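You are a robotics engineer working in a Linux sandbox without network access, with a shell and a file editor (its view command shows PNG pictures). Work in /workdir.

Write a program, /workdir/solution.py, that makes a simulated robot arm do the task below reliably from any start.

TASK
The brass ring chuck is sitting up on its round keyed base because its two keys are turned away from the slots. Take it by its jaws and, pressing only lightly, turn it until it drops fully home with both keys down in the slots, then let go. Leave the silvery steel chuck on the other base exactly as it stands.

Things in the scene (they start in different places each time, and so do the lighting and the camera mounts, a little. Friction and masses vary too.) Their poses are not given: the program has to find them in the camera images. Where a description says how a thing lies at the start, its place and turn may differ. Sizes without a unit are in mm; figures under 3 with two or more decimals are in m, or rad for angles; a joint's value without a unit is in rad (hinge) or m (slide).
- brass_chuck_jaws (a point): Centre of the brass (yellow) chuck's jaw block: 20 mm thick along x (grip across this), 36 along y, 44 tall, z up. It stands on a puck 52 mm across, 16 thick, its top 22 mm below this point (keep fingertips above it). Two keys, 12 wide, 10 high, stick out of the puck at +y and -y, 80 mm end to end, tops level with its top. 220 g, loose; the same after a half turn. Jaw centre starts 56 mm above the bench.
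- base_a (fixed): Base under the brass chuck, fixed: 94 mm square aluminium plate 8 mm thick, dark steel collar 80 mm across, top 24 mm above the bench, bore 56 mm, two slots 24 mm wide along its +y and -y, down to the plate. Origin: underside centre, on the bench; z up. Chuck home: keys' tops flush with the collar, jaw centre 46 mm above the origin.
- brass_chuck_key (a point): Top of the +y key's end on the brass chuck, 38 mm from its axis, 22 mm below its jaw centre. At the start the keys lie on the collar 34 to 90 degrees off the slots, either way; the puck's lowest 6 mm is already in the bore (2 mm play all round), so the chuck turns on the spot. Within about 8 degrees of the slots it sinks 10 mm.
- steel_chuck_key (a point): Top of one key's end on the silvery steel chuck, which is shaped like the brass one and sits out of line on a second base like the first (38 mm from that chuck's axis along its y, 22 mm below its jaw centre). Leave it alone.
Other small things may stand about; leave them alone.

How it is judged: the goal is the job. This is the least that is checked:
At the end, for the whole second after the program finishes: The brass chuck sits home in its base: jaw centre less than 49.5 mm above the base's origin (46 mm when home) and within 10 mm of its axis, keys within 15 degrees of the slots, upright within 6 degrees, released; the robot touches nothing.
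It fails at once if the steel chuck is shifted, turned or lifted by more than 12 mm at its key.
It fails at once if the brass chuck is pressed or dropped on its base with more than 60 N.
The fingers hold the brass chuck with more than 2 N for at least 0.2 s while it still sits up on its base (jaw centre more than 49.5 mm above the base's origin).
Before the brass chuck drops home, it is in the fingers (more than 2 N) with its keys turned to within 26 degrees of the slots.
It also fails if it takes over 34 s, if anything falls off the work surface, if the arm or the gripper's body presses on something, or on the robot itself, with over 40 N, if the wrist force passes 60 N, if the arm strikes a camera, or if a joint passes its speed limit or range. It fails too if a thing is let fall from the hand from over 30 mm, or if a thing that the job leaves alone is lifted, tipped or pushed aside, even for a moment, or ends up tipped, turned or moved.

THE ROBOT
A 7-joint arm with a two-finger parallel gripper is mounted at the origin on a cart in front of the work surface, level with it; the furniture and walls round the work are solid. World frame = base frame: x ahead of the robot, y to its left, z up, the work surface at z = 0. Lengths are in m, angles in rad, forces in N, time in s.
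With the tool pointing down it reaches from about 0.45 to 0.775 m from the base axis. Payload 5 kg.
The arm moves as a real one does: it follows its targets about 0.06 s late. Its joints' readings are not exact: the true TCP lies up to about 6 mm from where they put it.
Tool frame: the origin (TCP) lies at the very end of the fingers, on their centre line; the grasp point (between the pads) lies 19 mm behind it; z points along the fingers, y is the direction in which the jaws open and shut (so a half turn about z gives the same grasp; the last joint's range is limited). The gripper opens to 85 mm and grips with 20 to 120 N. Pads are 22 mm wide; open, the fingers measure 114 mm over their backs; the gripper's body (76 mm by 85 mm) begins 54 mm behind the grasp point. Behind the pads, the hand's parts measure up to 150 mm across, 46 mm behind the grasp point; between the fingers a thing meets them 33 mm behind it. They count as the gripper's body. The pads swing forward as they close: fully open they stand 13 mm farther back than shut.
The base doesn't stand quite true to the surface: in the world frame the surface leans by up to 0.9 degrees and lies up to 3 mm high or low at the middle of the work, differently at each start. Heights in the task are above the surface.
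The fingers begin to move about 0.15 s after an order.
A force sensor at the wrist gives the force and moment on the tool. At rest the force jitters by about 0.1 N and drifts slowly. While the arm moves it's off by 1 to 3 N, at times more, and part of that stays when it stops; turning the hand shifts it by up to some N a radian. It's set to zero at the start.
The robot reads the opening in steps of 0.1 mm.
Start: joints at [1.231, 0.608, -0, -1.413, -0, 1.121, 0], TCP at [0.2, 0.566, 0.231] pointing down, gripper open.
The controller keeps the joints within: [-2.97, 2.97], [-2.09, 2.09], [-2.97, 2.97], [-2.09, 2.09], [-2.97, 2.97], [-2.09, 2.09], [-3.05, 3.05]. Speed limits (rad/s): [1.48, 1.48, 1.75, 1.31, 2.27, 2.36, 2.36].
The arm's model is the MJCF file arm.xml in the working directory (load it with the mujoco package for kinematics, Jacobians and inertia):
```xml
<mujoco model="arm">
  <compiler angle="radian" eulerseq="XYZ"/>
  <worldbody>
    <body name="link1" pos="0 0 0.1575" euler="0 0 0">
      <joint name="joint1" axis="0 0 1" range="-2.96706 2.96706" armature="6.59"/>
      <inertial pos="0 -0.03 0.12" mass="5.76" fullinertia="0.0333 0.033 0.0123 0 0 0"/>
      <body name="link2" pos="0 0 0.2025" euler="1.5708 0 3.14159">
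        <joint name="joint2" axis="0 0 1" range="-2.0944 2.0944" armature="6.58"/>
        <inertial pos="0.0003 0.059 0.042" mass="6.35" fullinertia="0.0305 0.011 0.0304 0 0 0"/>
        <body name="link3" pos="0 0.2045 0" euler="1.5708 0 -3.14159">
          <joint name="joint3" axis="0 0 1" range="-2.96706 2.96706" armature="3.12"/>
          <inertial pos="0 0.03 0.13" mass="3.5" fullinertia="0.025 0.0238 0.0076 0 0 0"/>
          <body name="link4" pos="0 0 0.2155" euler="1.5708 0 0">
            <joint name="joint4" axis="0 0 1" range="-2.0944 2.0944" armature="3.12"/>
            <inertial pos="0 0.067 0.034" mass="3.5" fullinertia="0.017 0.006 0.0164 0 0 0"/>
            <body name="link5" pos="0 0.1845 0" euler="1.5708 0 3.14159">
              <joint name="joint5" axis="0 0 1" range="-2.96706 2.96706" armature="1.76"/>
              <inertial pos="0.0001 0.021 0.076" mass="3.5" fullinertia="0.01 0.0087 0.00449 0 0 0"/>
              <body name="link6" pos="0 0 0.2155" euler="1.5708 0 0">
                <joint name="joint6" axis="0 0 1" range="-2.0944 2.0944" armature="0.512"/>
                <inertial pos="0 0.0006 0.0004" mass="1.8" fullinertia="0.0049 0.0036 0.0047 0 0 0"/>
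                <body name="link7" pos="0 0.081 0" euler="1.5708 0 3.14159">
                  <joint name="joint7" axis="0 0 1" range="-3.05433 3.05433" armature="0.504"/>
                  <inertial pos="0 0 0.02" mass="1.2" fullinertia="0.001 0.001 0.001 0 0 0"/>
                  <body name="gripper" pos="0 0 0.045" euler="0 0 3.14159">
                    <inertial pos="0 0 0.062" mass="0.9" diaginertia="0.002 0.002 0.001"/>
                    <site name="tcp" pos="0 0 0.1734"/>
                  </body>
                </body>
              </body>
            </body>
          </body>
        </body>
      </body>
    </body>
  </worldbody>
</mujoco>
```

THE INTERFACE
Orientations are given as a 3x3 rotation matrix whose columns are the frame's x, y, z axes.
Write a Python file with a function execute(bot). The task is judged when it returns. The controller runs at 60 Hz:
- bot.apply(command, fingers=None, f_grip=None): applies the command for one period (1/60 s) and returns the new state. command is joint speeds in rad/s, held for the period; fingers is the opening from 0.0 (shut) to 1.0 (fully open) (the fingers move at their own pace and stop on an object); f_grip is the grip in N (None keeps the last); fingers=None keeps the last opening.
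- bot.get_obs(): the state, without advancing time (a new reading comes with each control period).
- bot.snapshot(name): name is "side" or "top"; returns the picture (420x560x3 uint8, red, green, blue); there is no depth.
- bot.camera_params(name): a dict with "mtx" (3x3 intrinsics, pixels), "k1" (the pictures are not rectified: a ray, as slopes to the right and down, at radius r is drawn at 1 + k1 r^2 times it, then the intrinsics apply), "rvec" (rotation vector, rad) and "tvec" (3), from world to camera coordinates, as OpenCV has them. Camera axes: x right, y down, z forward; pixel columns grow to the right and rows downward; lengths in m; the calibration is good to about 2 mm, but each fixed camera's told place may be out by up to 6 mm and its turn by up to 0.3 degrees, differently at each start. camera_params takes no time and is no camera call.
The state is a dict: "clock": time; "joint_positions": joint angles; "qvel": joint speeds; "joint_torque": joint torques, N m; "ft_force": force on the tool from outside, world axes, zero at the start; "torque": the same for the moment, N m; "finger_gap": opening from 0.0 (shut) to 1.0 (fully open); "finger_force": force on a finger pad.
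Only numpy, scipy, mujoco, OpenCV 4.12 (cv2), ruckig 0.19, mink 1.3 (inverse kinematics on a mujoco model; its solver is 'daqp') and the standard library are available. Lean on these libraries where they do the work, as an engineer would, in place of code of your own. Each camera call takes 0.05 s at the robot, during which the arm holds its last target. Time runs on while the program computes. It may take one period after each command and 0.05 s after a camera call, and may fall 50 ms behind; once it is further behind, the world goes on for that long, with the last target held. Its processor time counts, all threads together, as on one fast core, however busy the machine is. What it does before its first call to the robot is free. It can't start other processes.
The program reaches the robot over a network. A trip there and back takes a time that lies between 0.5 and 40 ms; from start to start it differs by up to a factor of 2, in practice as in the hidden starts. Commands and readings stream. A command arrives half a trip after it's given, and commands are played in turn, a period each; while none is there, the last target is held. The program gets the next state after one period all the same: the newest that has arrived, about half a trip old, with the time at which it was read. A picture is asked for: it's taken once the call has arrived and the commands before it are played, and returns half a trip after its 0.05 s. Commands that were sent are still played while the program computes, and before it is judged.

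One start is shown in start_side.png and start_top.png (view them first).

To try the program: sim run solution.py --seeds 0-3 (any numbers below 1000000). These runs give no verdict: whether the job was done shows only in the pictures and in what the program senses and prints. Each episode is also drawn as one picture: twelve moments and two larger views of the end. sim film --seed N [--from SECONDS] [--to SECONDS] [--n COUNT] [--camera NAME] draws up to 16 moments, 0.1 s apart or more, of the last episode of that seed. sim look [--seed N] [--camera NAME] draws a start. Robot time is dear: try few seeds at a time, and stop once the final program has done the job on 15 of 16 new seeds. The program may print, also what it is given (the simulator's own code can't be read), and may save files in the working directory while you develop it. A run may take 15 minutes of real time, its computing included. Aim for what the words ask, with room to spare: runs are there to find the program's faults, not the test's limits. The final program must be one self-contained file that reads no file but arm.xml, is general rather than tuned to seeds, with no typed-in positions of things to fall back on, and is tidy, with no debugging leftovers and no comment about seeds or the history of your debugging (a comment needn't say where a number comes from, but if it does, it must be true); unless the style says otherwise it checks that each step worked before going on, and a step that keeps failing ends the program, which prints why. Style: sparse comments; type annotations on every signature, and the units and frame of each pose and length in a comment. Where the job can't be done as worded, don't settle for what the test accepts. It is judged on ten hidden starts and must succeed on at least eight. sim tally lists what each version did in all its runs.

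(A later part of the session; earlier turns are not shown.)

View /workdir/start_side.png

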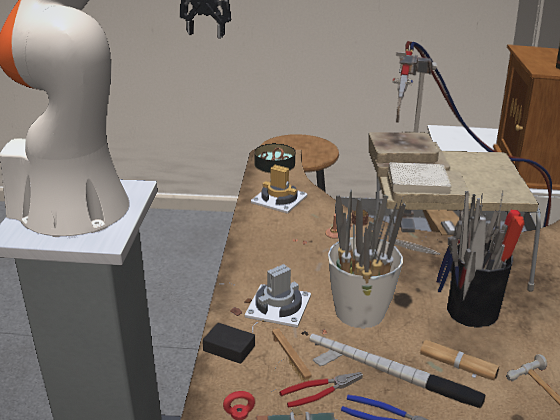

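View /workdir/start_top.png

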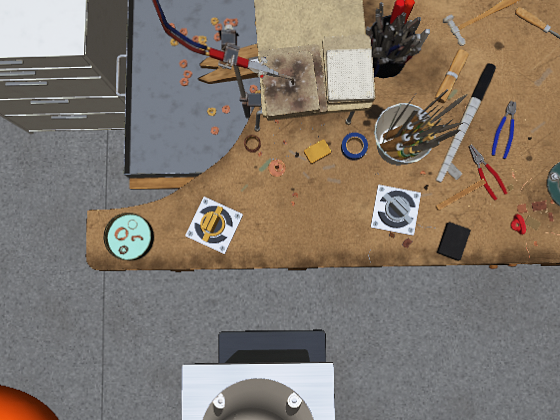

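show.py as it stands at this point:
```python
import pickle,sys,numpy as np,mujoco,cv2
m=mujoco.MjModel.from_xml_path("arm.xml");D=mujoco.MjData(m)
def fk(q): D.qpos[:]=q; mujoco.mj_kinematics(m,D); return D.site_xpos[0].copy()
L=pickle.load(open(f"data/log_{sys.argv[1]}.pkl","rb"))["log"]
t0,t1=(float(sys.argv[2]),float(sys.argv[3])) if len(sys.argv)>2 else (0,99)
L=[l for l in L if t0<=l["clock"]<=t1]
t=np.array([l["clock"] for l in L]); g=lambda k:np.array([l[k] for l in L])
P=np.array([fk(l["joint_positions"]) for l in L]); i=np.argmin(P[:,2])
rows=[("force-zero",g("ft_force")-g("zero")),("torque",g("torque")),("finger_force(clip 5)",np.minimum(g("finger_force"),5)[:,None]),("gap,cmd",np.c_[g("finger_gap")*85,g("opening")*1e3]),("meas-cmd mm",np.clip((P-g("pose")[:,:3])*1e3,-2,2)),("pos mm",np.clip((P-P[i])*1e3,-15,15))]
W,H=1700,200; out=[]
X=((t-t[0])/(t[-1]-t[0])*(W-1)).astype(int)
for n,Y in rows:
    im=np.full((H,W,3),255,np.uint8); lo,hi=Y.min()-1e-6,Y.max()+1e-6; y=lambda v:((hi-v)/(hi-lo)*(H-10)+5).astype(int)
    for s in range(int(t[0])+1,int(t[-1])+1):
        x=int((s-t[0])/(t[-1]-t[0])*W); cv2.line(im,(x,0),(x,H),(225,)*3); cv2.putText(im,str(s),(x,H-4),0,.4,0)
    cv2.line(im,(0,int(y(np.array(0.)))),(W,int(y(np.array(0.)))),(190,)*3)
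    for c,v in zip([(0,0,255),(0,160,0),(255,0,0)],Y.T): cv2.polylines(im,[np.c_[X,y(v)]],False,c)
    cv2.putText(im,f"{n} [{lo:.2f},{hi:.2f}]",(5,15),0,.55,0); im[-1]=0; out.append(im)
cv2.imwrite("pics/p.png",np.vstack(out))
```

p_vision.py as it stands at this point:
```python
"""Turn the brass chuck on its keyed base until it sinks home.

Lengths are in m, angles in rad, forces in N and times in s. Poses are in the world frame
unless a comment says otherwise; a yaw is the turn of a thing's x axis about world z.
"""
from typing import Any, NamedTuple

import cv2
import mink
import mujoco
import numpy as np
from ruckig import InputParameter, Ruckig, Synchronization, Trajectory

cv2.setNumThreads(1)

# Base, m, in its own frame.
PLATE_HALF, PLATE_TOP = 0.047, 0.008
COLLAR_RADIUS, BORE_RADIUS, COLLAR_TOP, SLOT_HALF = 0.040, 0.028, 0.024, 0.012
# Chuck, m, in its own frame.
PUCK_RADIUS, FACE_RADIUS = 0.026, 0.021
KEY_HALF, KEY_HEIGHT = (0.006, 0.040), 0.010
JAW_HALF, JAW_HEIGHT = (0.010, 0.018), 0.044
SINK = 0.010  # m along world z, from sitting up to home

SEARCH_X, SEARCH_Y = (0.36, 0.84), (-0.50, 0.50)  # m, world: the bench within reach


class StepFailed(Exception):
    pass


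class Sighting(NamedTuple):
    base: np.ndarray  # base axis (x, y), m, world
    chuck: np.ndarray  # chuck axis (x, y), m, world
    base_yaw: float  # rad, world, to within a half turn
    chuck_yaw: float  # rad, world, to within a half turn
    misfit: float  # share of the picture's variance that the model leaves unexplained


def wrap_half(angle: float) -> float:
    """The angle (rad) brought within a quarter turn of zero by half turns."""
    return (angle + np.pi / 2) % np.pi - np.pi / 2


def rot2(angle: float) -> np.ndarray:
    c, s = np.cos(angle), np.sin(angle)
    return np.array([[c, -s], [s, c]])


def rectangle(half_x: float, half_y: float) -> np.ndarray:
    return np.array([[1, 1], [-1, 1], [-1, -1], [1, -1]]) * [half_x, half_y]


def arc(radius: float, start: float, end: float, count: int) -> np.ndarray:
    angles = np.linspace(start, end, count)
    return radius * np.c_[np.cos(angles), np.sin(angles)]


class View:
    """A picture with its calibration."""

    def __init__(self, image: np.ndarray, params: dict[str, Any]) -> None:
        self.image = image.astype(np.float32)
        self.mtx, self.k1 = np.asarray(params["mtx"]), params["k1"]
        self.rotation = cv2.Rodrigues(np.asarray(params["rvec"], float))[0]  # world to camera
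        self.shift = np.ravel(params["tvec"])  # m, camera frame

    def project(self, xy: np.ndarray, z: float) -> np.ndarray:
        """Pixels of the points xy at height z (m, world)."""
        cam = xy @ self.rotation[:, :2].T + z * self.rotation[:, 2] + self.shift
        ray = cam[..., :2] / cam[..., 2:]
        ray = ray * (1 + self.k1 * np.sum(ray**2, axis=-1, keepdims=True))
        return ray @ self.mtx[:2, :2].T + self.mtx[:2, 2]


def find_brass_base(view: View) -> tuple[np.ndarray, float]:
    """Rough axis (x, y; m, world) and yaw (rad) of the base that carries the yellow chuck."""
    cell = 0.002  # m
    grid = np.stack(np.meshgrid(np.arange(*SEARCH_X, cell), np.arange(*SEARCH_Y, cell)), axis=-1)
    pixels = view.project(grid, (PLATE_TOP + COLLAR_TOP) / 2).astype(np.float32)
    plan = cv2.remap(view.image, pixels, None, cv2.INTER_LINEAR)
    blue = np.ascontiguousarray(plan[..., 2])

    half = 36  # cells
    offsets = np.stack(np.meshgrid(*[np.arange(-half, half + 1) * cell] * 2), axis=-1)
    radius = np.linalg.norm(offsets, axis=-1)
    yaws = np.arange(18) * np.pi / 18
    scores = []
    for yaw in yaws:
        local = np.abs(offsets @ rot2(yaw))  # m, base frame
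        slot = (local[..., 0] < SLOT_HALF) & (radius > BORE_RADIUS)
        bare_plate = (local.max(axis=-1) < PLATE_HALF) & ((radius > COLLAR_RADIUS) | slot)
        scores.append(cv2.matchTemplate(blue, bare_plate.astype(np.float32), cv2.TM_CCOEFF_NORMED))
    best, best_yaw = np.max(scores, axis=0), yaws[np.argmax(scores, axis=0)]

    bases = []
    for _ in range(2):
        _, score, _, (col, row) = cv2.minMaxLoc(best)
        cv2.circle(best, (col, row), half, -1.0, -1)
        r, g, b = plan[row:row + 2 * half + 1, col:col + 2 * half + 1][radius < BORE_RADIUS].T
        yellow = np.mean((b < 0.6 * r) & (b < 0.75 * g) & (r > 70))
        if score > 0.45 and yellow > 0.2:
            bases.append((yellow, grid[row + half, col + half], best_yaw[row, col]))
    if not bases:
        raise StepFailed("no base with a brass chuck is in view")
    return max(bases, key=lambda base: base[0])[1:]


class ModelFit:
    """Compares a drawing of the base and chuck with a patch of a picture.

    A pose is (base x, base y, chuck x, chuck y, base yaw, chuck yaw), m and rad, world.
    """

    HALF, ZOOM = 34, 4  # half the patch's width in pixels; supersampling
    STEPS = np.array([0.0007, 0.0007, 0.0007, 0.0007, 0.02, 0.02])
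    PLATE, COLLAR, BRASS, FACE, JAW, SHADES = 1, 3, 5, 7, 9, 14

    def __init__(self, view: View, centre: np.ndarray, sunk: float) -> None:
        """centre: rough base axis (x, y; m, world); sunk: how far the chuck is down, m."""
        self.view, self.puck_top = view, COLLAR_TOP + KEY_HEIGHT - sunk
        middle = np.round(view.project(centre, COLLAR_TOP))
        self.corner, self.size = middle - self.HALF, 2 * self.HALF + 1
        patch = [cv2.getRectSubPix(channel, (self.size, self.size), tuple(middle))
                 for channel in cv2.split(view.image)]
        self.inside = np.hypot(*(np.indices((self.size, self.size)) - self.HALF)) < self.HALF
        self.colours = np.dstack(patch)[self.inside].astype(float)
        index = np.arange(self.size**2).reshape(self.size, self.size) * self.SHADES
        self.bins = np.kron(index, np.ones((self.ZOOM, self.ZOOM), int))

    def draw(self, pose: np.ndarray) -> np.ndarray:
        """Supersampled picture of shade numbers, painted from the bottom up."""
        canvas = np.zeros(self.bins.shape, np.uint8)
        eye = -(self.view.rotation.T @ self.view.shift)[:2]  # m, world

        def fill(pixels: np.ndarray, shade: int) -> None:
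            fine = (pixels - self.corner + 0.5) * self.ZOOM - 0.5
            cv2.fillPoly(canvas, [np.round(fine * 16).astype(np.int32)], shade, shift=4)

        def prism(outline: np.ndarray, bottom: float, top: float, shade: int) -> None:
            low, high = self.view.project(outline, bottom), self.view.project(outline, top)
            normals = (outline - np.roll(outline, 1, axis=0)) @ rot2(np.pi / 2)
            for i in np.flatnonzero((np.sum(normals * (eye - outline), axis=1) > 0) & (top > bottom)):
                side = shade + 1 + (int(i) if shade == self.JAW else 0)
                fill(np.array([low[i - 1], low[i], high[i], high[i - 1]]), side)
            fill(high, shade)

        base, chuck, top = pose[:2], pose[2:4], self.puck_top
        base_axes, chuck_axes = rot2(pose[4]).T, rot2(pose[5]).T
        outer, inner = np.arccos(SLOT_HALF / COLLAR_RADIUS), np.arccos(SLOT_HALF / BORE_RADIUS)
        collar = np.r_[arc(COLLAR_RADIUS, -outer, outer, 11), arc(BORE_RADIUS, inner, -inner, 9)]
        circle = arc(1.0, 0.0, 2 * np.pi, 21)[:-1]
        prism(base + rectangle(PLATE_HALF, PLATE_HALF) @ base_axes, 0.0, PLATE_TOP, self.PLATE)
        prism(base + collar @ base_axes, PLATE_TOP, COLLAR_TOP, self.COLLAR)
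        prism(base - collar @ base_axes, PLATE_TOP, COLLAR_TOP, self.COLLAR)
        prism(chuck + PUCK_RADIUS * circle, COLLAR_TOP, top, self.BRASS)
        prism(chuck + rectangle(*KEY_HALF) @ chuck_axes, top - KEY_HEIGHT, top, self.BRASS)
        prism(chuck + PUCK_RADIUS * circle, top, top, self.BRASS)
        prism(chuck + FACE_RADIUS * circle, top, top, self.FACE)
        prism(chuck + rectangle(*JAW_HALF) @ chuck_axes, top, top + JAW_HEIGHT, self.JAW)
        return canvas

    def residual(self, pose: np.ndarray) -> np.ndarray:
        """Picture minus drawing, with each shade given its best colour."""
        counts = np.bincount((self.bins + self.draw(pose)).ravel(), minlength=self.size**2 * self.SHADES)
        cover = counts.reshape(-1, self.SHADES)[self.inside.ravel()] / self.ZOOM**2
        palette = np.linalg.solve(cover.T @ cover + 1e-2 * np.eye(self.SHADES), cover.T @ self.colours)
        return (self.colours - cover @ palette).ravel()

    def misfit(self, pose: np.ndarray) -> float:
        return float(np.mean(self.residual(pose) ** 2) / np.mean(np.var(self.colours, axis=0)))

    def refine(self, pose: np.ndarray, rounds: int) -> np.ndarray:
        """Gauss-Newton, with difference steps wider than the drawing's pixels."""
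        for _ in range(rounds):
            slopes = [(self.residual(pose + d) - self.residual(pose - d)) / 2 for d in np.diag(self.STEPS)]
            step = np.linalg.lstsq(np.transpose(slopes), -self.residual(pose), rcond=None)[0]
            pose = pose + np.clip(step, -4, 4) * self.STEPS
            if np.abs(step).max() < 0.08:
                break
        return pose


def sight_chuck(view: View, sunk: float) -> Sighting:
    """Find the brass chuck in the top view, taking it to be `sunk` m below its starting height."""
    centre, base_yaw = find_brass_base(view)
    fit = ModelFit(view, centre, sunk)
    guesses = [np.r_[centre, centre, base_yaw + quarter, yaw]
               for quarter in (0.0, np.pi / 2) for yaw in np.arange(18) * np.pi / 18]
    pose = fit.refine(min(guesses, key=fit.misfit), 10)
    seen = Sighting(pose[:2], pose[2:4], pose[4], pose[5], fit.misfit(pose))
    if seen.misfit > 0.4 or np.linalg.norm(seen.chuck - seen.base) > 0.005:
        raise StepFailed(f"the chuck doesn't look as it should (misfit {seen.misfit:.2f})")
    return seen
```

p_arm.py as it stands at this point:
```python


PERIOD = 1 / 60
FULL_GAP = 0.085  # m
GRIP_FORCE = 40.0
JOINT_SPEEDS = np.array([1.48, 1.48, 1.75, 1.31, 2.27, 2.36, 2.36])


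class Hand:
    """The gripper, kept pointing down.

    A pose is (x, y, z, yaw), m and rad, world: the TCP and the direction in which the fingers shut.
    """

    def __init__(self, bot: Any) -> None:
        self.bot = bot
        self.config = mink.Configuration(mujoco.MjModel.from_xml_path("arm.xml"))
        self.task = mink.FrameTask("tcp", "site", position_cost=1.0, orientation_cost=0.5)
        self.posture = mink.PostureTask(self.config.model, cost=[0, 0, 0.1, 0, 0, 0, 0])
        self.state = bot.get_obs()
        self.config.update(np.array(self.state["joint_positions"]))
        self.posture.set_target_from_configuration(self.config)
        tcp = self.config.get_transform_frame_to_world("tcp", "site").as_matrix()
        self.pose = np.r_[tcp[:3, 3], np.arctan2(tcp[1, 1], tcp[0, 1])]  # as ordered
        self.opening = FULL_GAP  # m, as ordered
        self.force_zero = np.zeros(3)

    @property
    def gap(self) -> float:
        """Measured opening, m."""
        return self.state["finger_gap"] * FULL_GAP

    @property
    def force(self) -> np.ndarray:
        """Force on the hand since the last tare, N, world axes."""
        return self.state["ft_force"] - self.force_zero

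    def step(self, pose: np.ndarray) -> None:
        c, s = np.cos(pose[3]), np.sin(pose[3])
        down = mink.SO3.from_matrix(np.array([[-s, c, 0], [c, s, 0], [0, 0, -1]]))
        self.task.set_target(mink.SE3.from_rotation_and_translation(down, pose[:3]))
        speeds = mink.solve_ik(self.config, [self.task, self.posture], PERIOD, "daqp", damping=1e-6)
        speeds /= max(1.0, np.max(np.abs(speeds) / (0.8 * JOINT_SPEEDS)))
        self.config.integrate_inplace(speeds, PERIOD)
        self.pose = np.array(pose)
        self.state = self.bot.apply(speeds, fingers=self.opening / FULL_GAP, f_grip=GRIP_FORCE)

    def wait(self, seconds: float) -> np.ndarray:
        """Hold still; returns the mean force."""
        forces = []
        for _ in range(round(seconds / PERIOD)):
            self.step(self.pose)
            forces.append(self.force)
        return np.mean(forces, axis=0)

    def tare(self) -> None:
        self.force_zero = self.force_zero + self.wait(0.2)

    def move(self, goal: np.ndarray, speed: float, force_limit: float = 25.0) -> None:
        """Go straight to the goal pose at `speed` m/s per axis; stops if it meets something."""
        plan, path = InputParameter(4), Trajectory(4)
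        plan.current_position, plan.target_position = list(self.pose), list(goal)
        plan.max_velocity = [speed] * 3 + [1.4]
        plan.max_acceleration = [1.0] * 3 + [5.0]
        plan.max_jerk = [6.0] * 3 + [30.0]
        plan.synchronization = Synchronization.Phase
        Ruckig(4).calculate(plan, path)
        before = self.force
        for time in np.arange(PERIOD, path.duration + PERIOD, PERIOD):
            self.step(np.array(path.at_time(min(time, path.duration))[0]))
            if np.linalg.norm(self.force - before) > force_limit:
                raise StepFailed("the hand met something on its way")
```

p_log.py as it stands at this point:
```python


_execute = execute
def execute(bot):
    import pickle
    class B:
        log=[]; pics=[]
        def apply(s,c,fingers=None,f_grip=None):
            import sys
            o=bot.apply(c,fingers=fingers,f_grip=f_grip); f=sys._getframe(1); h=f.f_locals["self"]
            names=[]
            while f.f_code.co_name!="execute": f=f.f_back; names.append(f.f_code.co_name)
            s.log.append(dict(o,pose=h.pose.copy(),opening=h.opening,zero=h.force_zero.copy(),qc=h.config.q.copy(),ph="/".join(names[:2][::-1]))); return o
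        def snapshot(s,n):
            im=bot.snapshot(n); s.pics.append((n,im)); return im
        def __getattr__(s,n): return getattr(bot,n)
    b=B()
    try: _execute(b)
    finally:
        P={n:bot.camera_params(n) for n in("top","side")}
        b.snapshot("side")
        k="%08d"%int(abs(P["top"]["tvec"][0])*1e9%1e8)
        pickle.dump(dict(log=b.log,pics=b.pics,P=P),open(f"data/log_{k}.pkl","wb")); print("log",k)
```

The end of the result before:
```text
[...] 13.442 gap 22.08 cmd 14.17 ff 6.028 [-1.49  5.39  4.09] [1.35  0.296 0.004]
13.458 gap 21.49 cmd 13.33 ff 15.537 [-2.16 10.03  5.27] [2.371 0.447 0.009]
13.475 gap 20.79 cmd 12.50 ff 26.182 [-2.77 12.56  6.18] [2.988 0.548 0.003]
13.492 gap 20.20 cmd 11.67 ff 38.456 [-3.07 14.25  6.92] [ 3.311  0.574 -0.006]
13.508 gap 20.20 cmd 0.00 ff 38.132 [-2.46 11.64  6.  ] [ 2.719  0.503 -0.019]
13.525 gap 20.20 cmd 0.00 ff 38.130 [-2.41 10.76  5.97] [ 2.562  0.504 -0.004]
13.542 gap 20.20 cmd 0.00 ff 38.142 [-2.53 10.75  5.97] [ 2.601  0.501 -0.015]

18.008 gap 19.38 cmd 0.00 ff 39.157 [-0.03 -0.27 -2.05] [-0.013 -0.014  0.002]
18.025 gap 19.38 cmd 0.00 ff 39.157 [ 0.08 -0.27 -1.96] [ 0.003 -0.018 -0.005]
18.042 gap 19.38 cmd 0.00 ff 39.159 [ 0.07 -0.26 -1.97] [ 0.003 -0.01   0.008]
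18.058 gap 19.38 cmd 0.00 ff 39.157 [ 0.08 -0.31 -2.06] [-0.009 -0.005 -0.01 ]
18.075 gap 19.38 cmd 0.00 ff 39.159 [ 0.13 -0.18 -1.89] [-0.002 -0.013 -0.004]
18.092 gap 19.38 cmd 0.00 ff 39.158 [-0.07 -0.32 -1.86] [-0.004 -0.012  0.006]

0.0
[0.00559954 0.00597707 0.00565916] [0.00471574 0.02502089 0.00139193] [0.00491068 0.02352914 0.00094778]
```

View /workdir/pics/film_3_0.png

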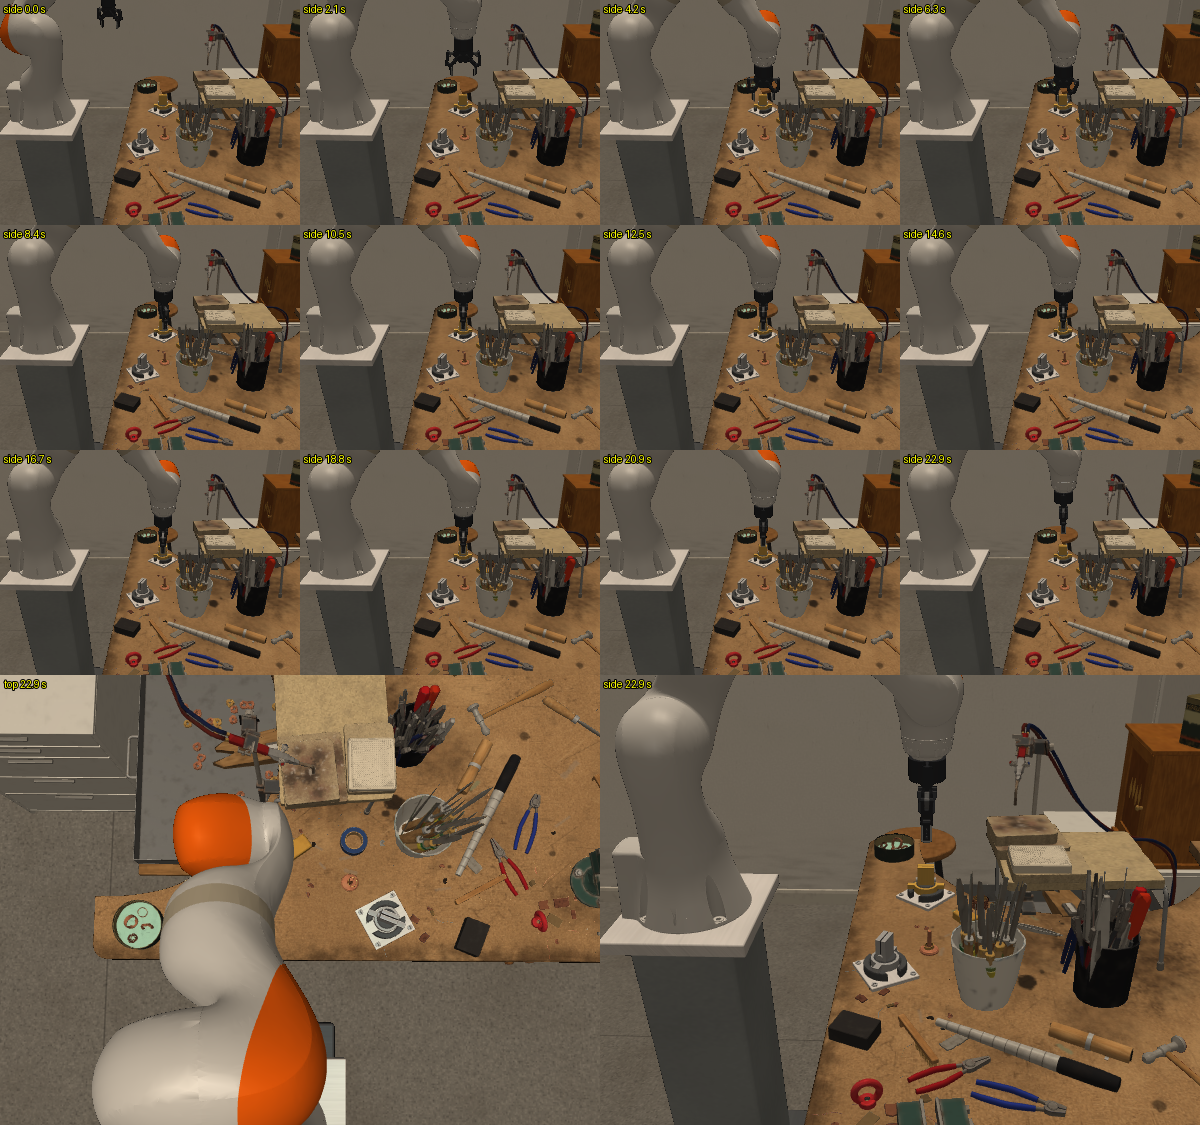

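```bash
cd /workdir; for s in $(seq 30 79); do f=$(sim look --seed $s --camera top); mv ${f#picture: } looks/top_$s.png; done
cat > cup.py <<'E'
from p_vision import *
import pickle
d=pickle.load(open("data/63720664.pkl","rb")); V=View(d["top"],d["top_p"]); W=View(d["side"],d["side_p"])
a=cv2.resize(d["top"][80:190,350:480,::-1],None,fx=6,fy=6,interpolation=cv2.INTER_CUBIC); b=cv2.resize(d["side"][180:345,310:450,::-1],None,fx=4,fy=4,interpolation=cv2.INTER_CUBIC)
cv2.imwrite("pics/z.png",np.hstack([a,b]))
ref=cv2.cvtColor(d["top"],cv2.COLOR_RGB2GRAY); sift=cv2.SIFT_create(); k0,d0=sift.detectAndCompute(ref,None)
R=[]
for s in range(80):
    im=cv2.imread(f"looks/top_{s}.png")[...,::-1].copy(); k,dd=sift.detectAndCompute(cv2.cvtColor(im,cv2.COLOR_RGB2GRAY),None)
    M=[m for m,n in cv2.BFMatcher().knnMatch(dd,d0,k=2) if m.distance<.7*n.distance]
    H,_=cv2.findHomography(np.float32([k[m.queryIdx].pt for m in M]),np.float32([k0[m.trainIdx].pt for m in M]),cv2.RANSAC,1.5)
    S0=sight_chuck(View(im,d["top_p"]),0)
    S=sight_chuck(View(cv2.warpPerspective(im,H,(560,420)),d["top_p"]),0)
    R.append([s,*S.base*1e3,np.degrees(S.chuck_yaw),np.degrees(wrap_half(S.base_yaw)),np.degrees(wrap_half(S0.chuck_yaw-S0.base_yaw)),S0.misfit*100])
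np.set_printoptions(suppress=True); R=np.array(R); print(R[np.argsort(R[:,2])].round(0)[:25]); print(R.min(0),R.max(0),np.abs(R[:,5]).min())
E
OPENBLAS_NUM_THREADS=1 python cup.py
```

View /workdir/pics/z.png

```text
[[  59.  435. -321.   36.  -10.   46.   20.]
 [  33.  438. -315.   28.  -20.   47.   15.]
 [  55.  463. -310.   17.  -22.   39.   17.]
 [  77.  424. -310.   63.  -14.   49.   23.]
 [   7.  475. -302.   41.  -22.   63.   14.]
 [  72.  452. -293.   79.  -31.  -70.   22.]
 [  51.  469. -292.   29.  -23.   51.   15.]
 [   9.  440. -286.   57.   22.   35.   18.]
 [  20.  480. -282.   69.    2.   68.   23.]
 [  58.  483. -271.  115.  -24.  -40.   19.]
 [  64.  436. -268.   96.  -15.  -68.   14.]
 [  31.  453. -245.  110.   -2.  -67.   21.]
 [   3.  458. -244.   88.    6.   82.   19.]
 [  14.  477. -243.  135.   28.  -74.   12.]
 [  74.  435. -241.  117.   13.  -77.   15.]
 [  16.  443. -234.   39.  -13.   51.   18.]
 [  78.  452. -228.  140.   27.  -67.   14.]
 [  12.  521. -220.   20.  -26.   47.   19.]
 [  40.  476. -218.   69.  -36.  -75.   11.]
 [  62.  496. -202.   41.  -17.   59.   11.]
 [  35.  436. -195.   -2.   36.  -37.   13.]
 [  63.  440. -192.   55.    0.   55.   18.]
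 [  73.  487. -183.  124.   39.   84.   16.]
 [  66.  490. -181.   59.    9.   50.   17.]
 [  24.  447. -173.  139.   -0.  -41.   12.]]
[   0.          423.72699164 -321.29593143   -3.87756772  -39.93995462
  -84.17742766    8.38136633] [ 79.         554.09972719 110.18295217 158.96715532  38.94308517
  87.79136342  23.36241683] 35.0047756047618
```

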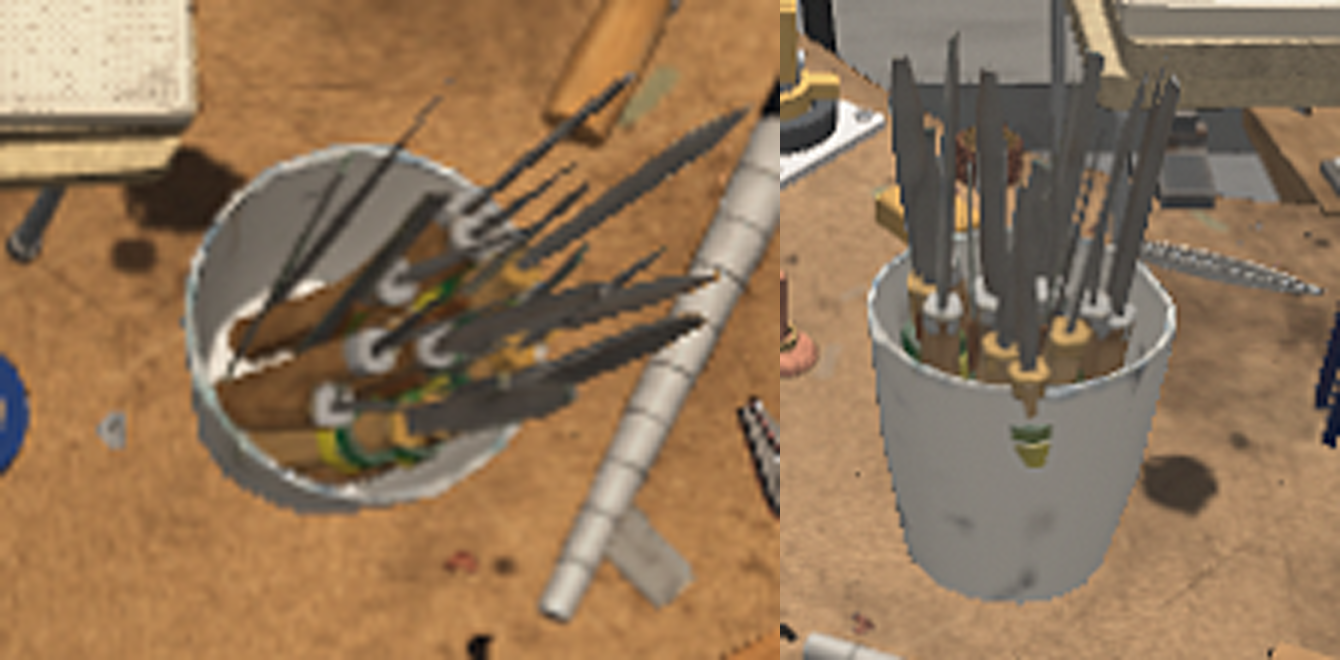

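```bash
cd /workdir; python - <<'E'
from p_vision import *
import pickle
from scipy.optimize import least_squares
d=pickle.load(open("data/63720664.pkl","rb")); V=View(d["top"],d["top_p"]); W=View(d["side"],d["side_p"])
a=np.array([350+365/6,80+322/6])-.5;b=np.array([310+(1022-780)/4,180+312/4])-.5
r=least_squares(lambda p:np.r_[V.project(p[:2],p[2])-a,W.project(p[:2],p[2])-b],[.6,-.3,.1]);print(r.x,r.fun, 29.5*(1.37-r.x[2])/636)
E
```

```text
[ 0.61299586 -0.30914295  0.11586986] [ 0.06295406  1.39964237  1.07765945 -0.22940828] 0.05817113074347032
```

```bash
cd /workdir; python - <<'E'
v=open("p_vision.py").read()
v=v.replace('''the bench within reach
''','''the bench within reach

PERIOD = 1 / 60  # s
JOINT_SPEEDS = np.array([1.48, 1.48, 1.75, 1.31, 2.27, 2.36, 2.36])  # rad/s
FULL_GAP, OPEN_GAP, JAW_GAP = 0.085, 0.056, 2 * JAW_HALF[0]  # m along tool y
GRIP_HEIGHT, HOVER_HEIGHT, TRAVEL_HEIGHT = 0.050, 0.110, 0.180  # m, world z of the TCP
TRAVEL_RADIUS = 0.48  # m from the world z axis: the hand swings close in, clear of tall things
LEVER = 0.24  # m along tool z, from the wrist sensor to the held chuck's puck
GRIP_FORCE, PRESS, SEATED_FORCE, JAM_FORCE = 40.0, 1.5, 4.0, 25.0  # N
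TURN_SPEED = 0.28  # rad/s
LAST_RETRY, LAST_WORK = 14.0, 28.0  # s on the robot's clock
''')
open("solution.py","w").write(v+'''

class Hand:
    """The gripper, kept pointing down.

    A pose is (x, y, z, yaw), m and rad, world: the TCP and the direction in which the fingers shut.
    """

    def __init__(self, bot: Any) -> None:
        self.config = mink.Configuration(mujoco.MjModel.from_xml_path("arm.xml"))
        self.task = mink.FrameTask("tcp", "site", position_cost=1.0, orientation_cost=0.5)
        self.posture = mink.PostureTask(self.config.model, cost=[0, 0, 0.1, 0, 0, 0, 0])
        self.bot, self.state = bot, bot.get_obs()
        self.config.update(np.array(self.state["joint_positions"]))
        self.posture.set_target_from_configuration(self.config)
        tcp = self.config.get_transform_frame_to_world("tcp", "site").as_matrix()
        self.pose = np.r_[tcp[:3, 3], np.arctan2(tcp[1, 1], tcp[0, 1])]  # as ordered
        self.park = self.pose.copy()  # out of the top camera's way
        self.opening = OPEN_GAP  # m along tool y, as ordered
        self.force_zero, self.moment_zero = np.zeros(3), np.zeros(3)

    @property
    def gap(self) -> float:
        """Measured opening, m along tool y."""
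        return self.state["finger_gap"] * FULL_GAP

    @property
    def touching(self) -> bool:
        return self.state["finger_force"] > 0.01

    @property
    def holding(self) -> bool:
        return self.state["finger_force"] > GRIP_FORCE / 2 and abs(self.gap - JAW_GAP) < 0.003

    @property
    def force(self) -> np.ndarray:
        """Force on the hand since the last tare, N, world axes."""
        return self.state["ft_force"] - self.force_zero

    @property
    def side_force(self) -> np.ndarray:
        """Level force on the puck (N, world x and y), read from the moment, which drifts less."""
        moment = self.state["torque"] - self.moment_zero
        return np.array([-moment[1], moment[0]]) / LEVER

    def step(self, pose: np.ndarray) -> None:
        c, s = np.cos(pose[3]), np.sin(pose[3])
        down = mink.SO3.from_matrix(np.array([[-s, c, 0], [c, s, 0], [0, 0, -1]]))
        self.task.set_target(mink.SE3.from_rotation_and_translation(down, pose[:3]))
        speeds = mink.solve_ik(self.config, [self.task, self.posture], PERIOD, "daqp", damping=1e-6)
        speeds /= max(1.0, np.max(np.abs(speeds) / (0.8 * JOINT_SPEEDS)))
        self.config.integrate_inplace(speeds, PERIOD)
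        self.pose = np.array(pose)
        self.state = self.bot.apply(speeds, fingers=self.opening / FULL_GAP, f_grip=GRIP_FORCE)

    def wait(self, seconds: float) -> list[dict[str, Any]]:
        states = []
        for _ in range(round(seconds / PERIOD)):
            self.step(self.pose)
            states.append(self.state)
        return states

    def tare(self) -> None:
        self.wait(0.15)
        states = self.wait(0.3)
        self.force_zero = np.mean([state["ft_force"] for state in states], axis=0)
        self.moment_zero = np.mean([state["torque"] for state in states], axis=0)

    def move(self, goal: np.ndarray, speed: float, force_limit: float = 15.0) -> None:
        """Go to the goal pose at about `speed` m/s, on an arc round the robot; stops on contact."""
        plan, path = InputParameter(4), Trajectory(4)
        plan.current_position, plan.target_position = (
            [np.hypot(*pose[:2]), bearing(pose), pose[2], pose[3]] for pose in (self.pose, goal))
        plan.max_velocity = [speed, speed / TRAVEL_RADIUS, speed, 1.2]
        plan.max_acceleration = [0.8, 1.8, 0.8, 4.0]
        plan.max_jerk = [6.0, 12.0, 6.0, 30.0]
        plan.synchronization = Synchronization.Phase
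        Ruckig(4).calculate(plan, path)
        before = self.force
        for time in np.arange(PERIOD, path.duration + PERIOD, PERIOD):
            radius, angle, z, yaw = path.at_time(min(time, path.duration))[0]
            self.step(np.r_[radius * rot2(angle)[:, 0], z, yaw])
            if np.linalg.norm(self.force) > np.linalg.norm(before) + force_limit:
                raise StepFailed("the hand met something on its way")

    def comply(self, climb: float, spin: float = 0.0) -> None:
        """One period at `climb` m/s along world z and `spin` rad/s about it, giving way sideways."""
        load = np.linalg.norm(self.side_force)
        if max(load, abs(self.force[2])) > JAM_FORCE:
            raise StepFailed("the chuck jammed")
        if self.state["clock"] > LAST_WORK:
            raise StepFailed("time ran out")
        drift = self.side_force / max(load, 1e-6) * np.clip(0.0005 * (load - 0.8), 0.0, 0.008)  # m/s, world
        self.step(self.pose + np.r_[drift, climb, spin] * PERIOD)

    def press(self, level: float, spin: float = 0.0) -> None:
        """One period of light downward pressure, staying within 1.5 mm of `level` (m, world z)."""
        climb = np.clip(0.00015 * (self.force[2] - PRESS), -0.002, 0.002)
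        height = np.clip(self.pose[2] + climb * PERIOD, level - 0.0015, level + 0.0015)
        self.comply((height - self.pose[2]) / PERIOD, spin)


def look(hand: Hand, sunk: float) -> Sighting:
    """Sight the chuck, `sunk` m below its starting height, with a second picture if need be."""
    params = hand.bot.camera_params("top")
    try:
        return sight_chuck(View(hand.bot.snapshot("top"), params), sunk)
    except StepFailed:
        return sight_chuck(View(hand.bot.snapshot("top"), params), sunk)


def travel_pose(xy: np.ndarray, yaw: float) -> np.ndarray:
    """The hand pose on the travel arc that is nearest to xy (m, world)."""
    return np.r_[TRAVEL_RADIUS * xy / np.linalg.norm(xy), TRAVEL_HEIGHT, yaw]


def approach(hand: Hand, seen: Sighting) -> None:
    """Straddle the jaws, the way round that keeps the last joint nearest the middle of its range."""
    neutral = hand.park[3] - bearing(hand.park) + bearing(seen.chuck)
    yaw = neutral + wrap_half(seen.chuck_yaw - neutral)
    hand.move(travel_pose(seen.chuck, yaw), 0.45)
    hand.move(np.r_[seen.chuck, HOVER_HEIGHT, yaw], 0.15)
    hand.tare()
    hand.move(np.r_[seen.chuck, GRIP_HEIGHT, yaw], 0.05, force_limit=6.0)


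def centre_on_jaws(hand: Hand) -> None:
    """Close until one pad brushes the jaws: the gap tells how far off they are, the moment which way."""
    hand.tare()
    while not hand.touching:
        if hand.opening < JAW_GAP / 2:
            raise StepFailed("the jaws aren't between the fingers")
        hand.opening -= 0.016 * PERIOD
        hand.step(hand.pose)
    offset = max(0.0, (hand.gap - JAW_GAP) / 2)  # m along tool y
    across = rot2(hand.pose[3])[:, 0]
    hand.opening = hand.gap + 0.002
    push = 0.0
    for _ in range(14):
        if hand.touching and hand.gap > JAW_GAP + 0.0005:
            push += hand.side_force @ across
        hand.step(hand.pose)
    hand.move(hand.pose + np.r_[np.sign(push) * offset * across, 0.0, 0.0], 0.03, force_limit=6.0)


def grip(hand: Hand) -> None:
    hand.tare()
    held = 0.0  # s
    for _ in range(round(3.0 / PERIOD)):
        hand.opening = max(0.0, hand.opening - 0.03 * PERIOD)
        if hand.touching:
            hand.press(GRIP_HEIGHT)
        else:
            hand.step(hand.pose)
        held = held + PERIOD if hand.holding else 0.0
        if held > 0.6:
            return
    raise StepFailed(f"no firm grip on the jaws (gap {hand.gap * 1000:.1f} mm)")


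def turn_to(hand: Hand, yaw: float) -> None:
    """Turn the held chuck to `yaw` (rad, world), slowing down while it rubs on the bore."""
    level, spin = hand.pose[2], 0.0  # m, world z; rad/s
    while abs(yaw - hand.pose[3]) > 0.004:
        ease = np.clip((9.0 - np.linalg.norm(hand.side_force)) / 5.0, 0.1, 1.0)
        wanted = ease * np.clip(4.0 * (yaw - hand.pose[3]), -TURN_SPEED, TURN_SPEED)
        spin += np.clip(wanted - spin, -1.5 * PERIOD, 1.5 * PERIOD)
        hand.press(level, spin)
        if not hand.holding:
            raise StepFailed("the jaws slipped in the fingers")
        if abs(hand.state["torque"][2] - hand.moment_zero[2]) > 0.8:
            raise StepFailed("the chuck won't turn")


def lower(hand: Hand, start_height: float) -> bool:
    """Follow the chuck down until it stops; true if that is the full drop from start_height (m, world z)."""
    while hand.force[2] < SEATED_FORCE:
        depth = start_height - hand.pose[2]  # m
        if depth > SINK + 0.004 or not hand.holding:
            raise StepFailed("the chuck came loose on its way down")
        hand.comply(-np.interp(depth, [0.001, 0.002, SINK - 0.003, SINK - 0.001], [0.0015, 0.008, 0.008, 0.001]))
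    level = hand.pose[2]  # m, world z
    for _ in range(20):
        hand.press(level)
    return start_height - hand.pose[2] > SINK - 0.0015


def turn_home(hand: Hand, seen: Sighting) -> None:
    start_height = hand.pose[2]  # m, world z
    slots = hand.pose[3] + wrap_half(seen.base_yaw - hand.pose[3])  # rad, world
    for search in np.radians([0, 4, -4, 10, -10]):
        turn_to(hand, slots + search)
        if lower(hand, start_height):
            print(f"The chuck sank {(start_height - hand.pose[2]) * 1000:.1f} mm.")
            return
    raise StepFailed("the keys won't go down into the slots")


def withdraw(hand: Hand) -> None:
    """Let go, rise clear of the jaws and park."""
    hand.opening = OPEN_GAP
    hand.wait(0.55)
    if hand.gap < OPEN_GAP - 0.01:
        raise StepFailed("the fingers didn't open")
    hand.move(np.r_[hand.pose[:2], max(hand.pose[2], HOVER_HEIGHT), hand.pose[3]], 0.15)
    hand.move(travel_pose(hand.pose[:2], hand.pose[3]), 0.15)
    hand.move(hand.park, 0.45)


def check_home(hand: Hand) -> None:
    seen = look(hand, SINK)
    skew = abs(np.degrees(wrap_half(seen.chuck_yaw - seen.base_yaw)))
    if skew > 10:
        raise StepFailed(f"the keys lie {skew:.0f} degrees off the slots")
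    print(f"The chuck is home and released, its keys {skew:.1f} degrees from the middle of the slots.")


def seat_chuck(hand: Hand) -> None:
    """Do the job, starting afresh after a failed step while there is time."""
    while True:
        seen = look(hand, 0.0)
        try:
            approach(hand, seen)
            centre_on_jaws(hand)
            grip(hand)
            turn_home(hand, seen)
            return
        except StepFailed as failure:
            if hand.state["clock"] > LAST_RETRY:
                raise
            print(f"Trying again: {failure}.")
        finally:
            withdraw(hand)


def execute(bot: Any) -> None:
    hand = Hand(bot)
    try:
        seat_chuck(hand)
        check_home(hand)
    except StepFailed as failure:
        print(f"Stopped: {failure}.")
''')
s=open("solution.py").read()
s=s.replace('''def rot2(''','''def bearing(point: np.ndarray) -> float:
    """Direction (rad, world) from the robot's axis to the point (m, world)."""
    return np.arctan2(point[1], point[0])


def rot2(''').replace("LAST_RETRY, LAST_WORK = 14.0, 28.0","LAST_RETRY, LAST_WORK = 10.0, 28.5")
open("solution.py","w").write(s)
E
sed -i 's/zero=h.force_zero.copy(),/zero=h.force_zero.copy(),mz=h.moment_zero.copy(),/; s/ph="\/".join(names\[:2\]\[::-1\])/ph=names/' p_log.py
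cat > summ.py <<'E'
import pickle,sys,numpy as np
for k in sys.argv[1:]:
    L=pickle.load(open(f"data/log_{k}.pkl","rb"))["log"]; o=k
    C=[l for l in L if "centre_on_jaws" in l["ph"]]; o+=" touch "+str(((C[-1]["pose"]-C[0]["pose"])[:2]*1e3).round(1))
    for ph in("centre_on_jaws","grip","turn_to","lower"):
        C=[l for l in L if ph in l["ph"] and "tare" not in l["ph"]]
        if C: o+=" | %s Fz %.1f side %.1f"%(ph[:6],max((l["ft_force"]-l["zero"])[2] for l in C),max(np.linalg.norm((l["torque"]-l["mz"])[:2])/.24 for l in C))
        if C and ph=="turn_to": d=C[-1]["pose"]-C[0]["pose"]; o+=" d=%s %.0fdeg"%((d[:3]*1e3).round(1),np.degrees(d[3]))
    print(o,"q",np.abs([l["joint_positions"] for l in L]).max(0)[[3,6]].round(2))
E
cat solution.py p_log.py > dbg.py; sim run dbg.py --seeds 0,7,12 | tee out.txt; python summ.py $(awk '$1=="log"{print $2}' out.txt)
```

```text
seed 0: ran (21.52 s, 0.33 s of it while the program computed)
  peaks (forces smoothed over 0.04 s; joint_speed as a share of its limit): {'wrist_N': 4.62, 'joint_speed': 0.63}
  printed:
    The chuck sank 9.9 mm.
    The chuck is home and released, its keys 0.9 degrees from the middle of the slots.
    log 63720664
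seed 7: ran (24.27 s, 0.41 s of it while the program computed)
  peaks (forces smoothed over 0.04 s; joint_speed as a share of its limit): {'wrist_N': 4.87, 'joint_speed': 0.63}
  printed:
    The chuck sank 9.7 mm.
    The chuck is home and released, its keys 0.2 degrees from the middle of the slots.
    log 93774782
seed 12: ran (22.96 s, 0.37 s of it while the program computed)
  peaks (forces smoothed over 0.04 s; joint_speed as a share of its limit): {'wrist_N': 4.43, 'joint_speed': 0.6}
  printed:
    The chuck sank 9.7 mm.
    The chuck is home and released, its keys 0.2 degrees from the middle of the slots.
    log 92140358
seed 0 drawn, picture: /workdir/pics/film_6_0.png
seed 7 drawn, picture: /workdir/pics/film_6_7.png
seed 12 drawn, picture: /workdir/pics/film_6_12.png
3 run
63720664 touch [-0.   3.2] | centre Fz 0.3 side 0.3 | grip Fz 5.7 side 1.1 | turn_t Fz 2.0 side 1.1 d=[-0.   0.  -0.6] 50deg | lower Fz 5.2 side 1.5 q [1.85 0.78]
93774782 touch [3.7 3.2] | centre Fz 0.5 side 0.5 | grip Fz 5.0 side 1.2 | turn_t Fz 2.7 side 2.6 d=[ 1.1  0.5 -0.6] -63deg | lower Fz 5.2 side 1.3 q [1.85 1.39]
92140358 touch [3.8 1.4] | centre Fz 0.6 side 0.5 | grip Fz 5.2 side 1.3 | turn_t Fz 2.3 side 3.0 d=[ 1.1 -0.  -0.7] -46deg | lower Fz 4.8 side 1.5 q [1.85 1.64]
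```

View /workdir/pics/film_6_12.png

```bash
cd /workdir; python show.py 92140358; sim tally
```

View /workdir/pics/p.png

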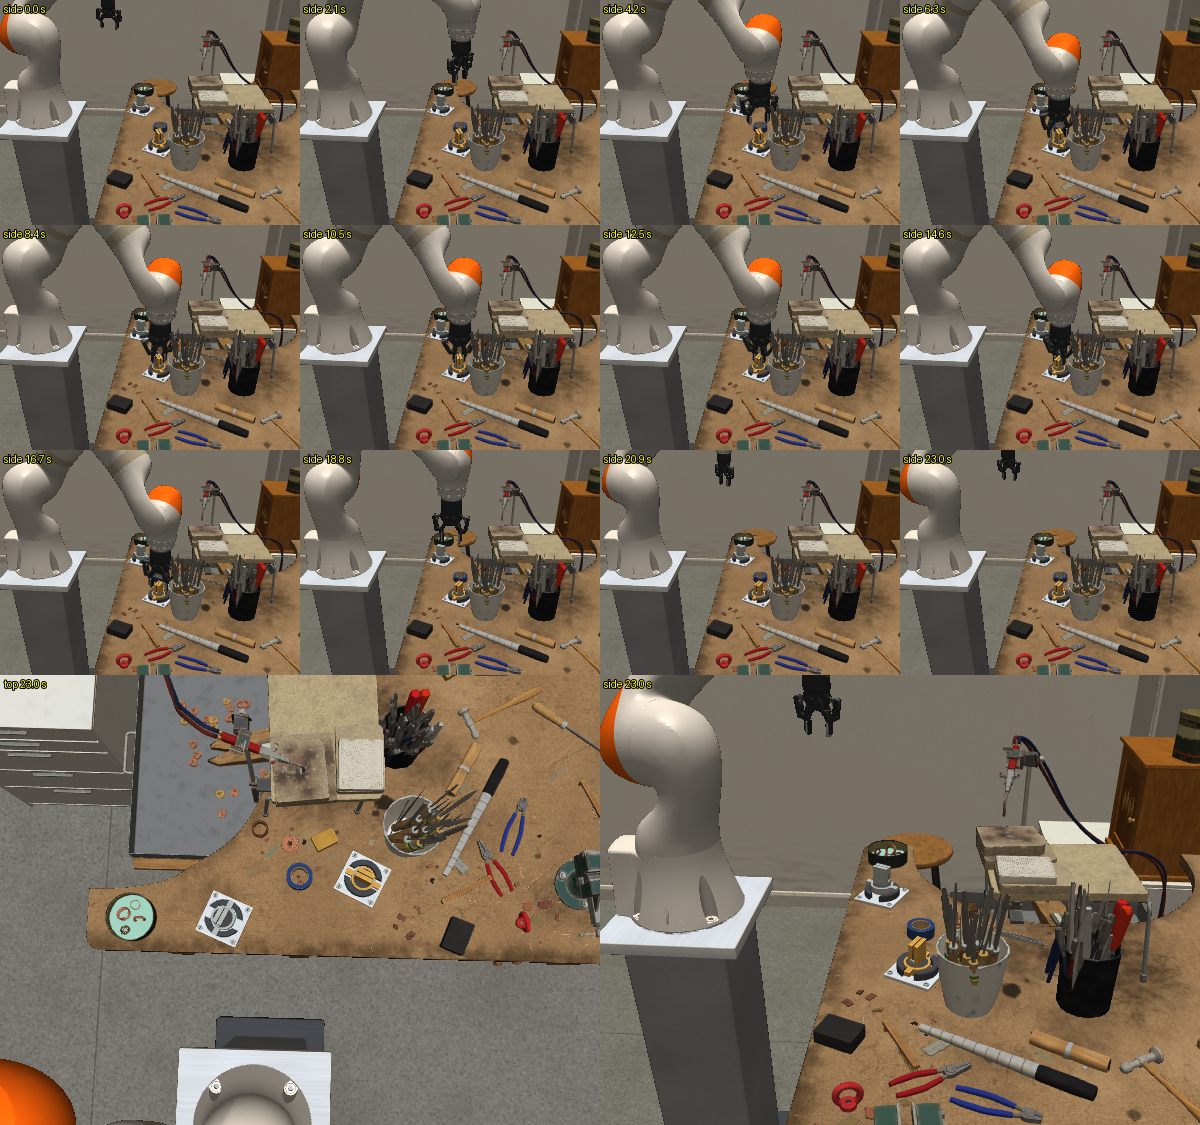

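```text
version 1, grab.py: 2 runs, on seeds 0-1; peak wrist force 0 N, highest fall 0 mm, largest shift of a thing to be left alone 0 mm
version 2, exp.py: 1 runs, on seeds 0; peak wrist force 22 N, highest fall 0 mm, largest shift of a thing to be left alone 0 mm
version 3, dbg.py: 3 runs, on seeds 0,7,12; peak wrist force 5 N, highest fall 0 mm, largest shift of a thing to be left alone 0 mm
The program as it stands hasn't run.
```

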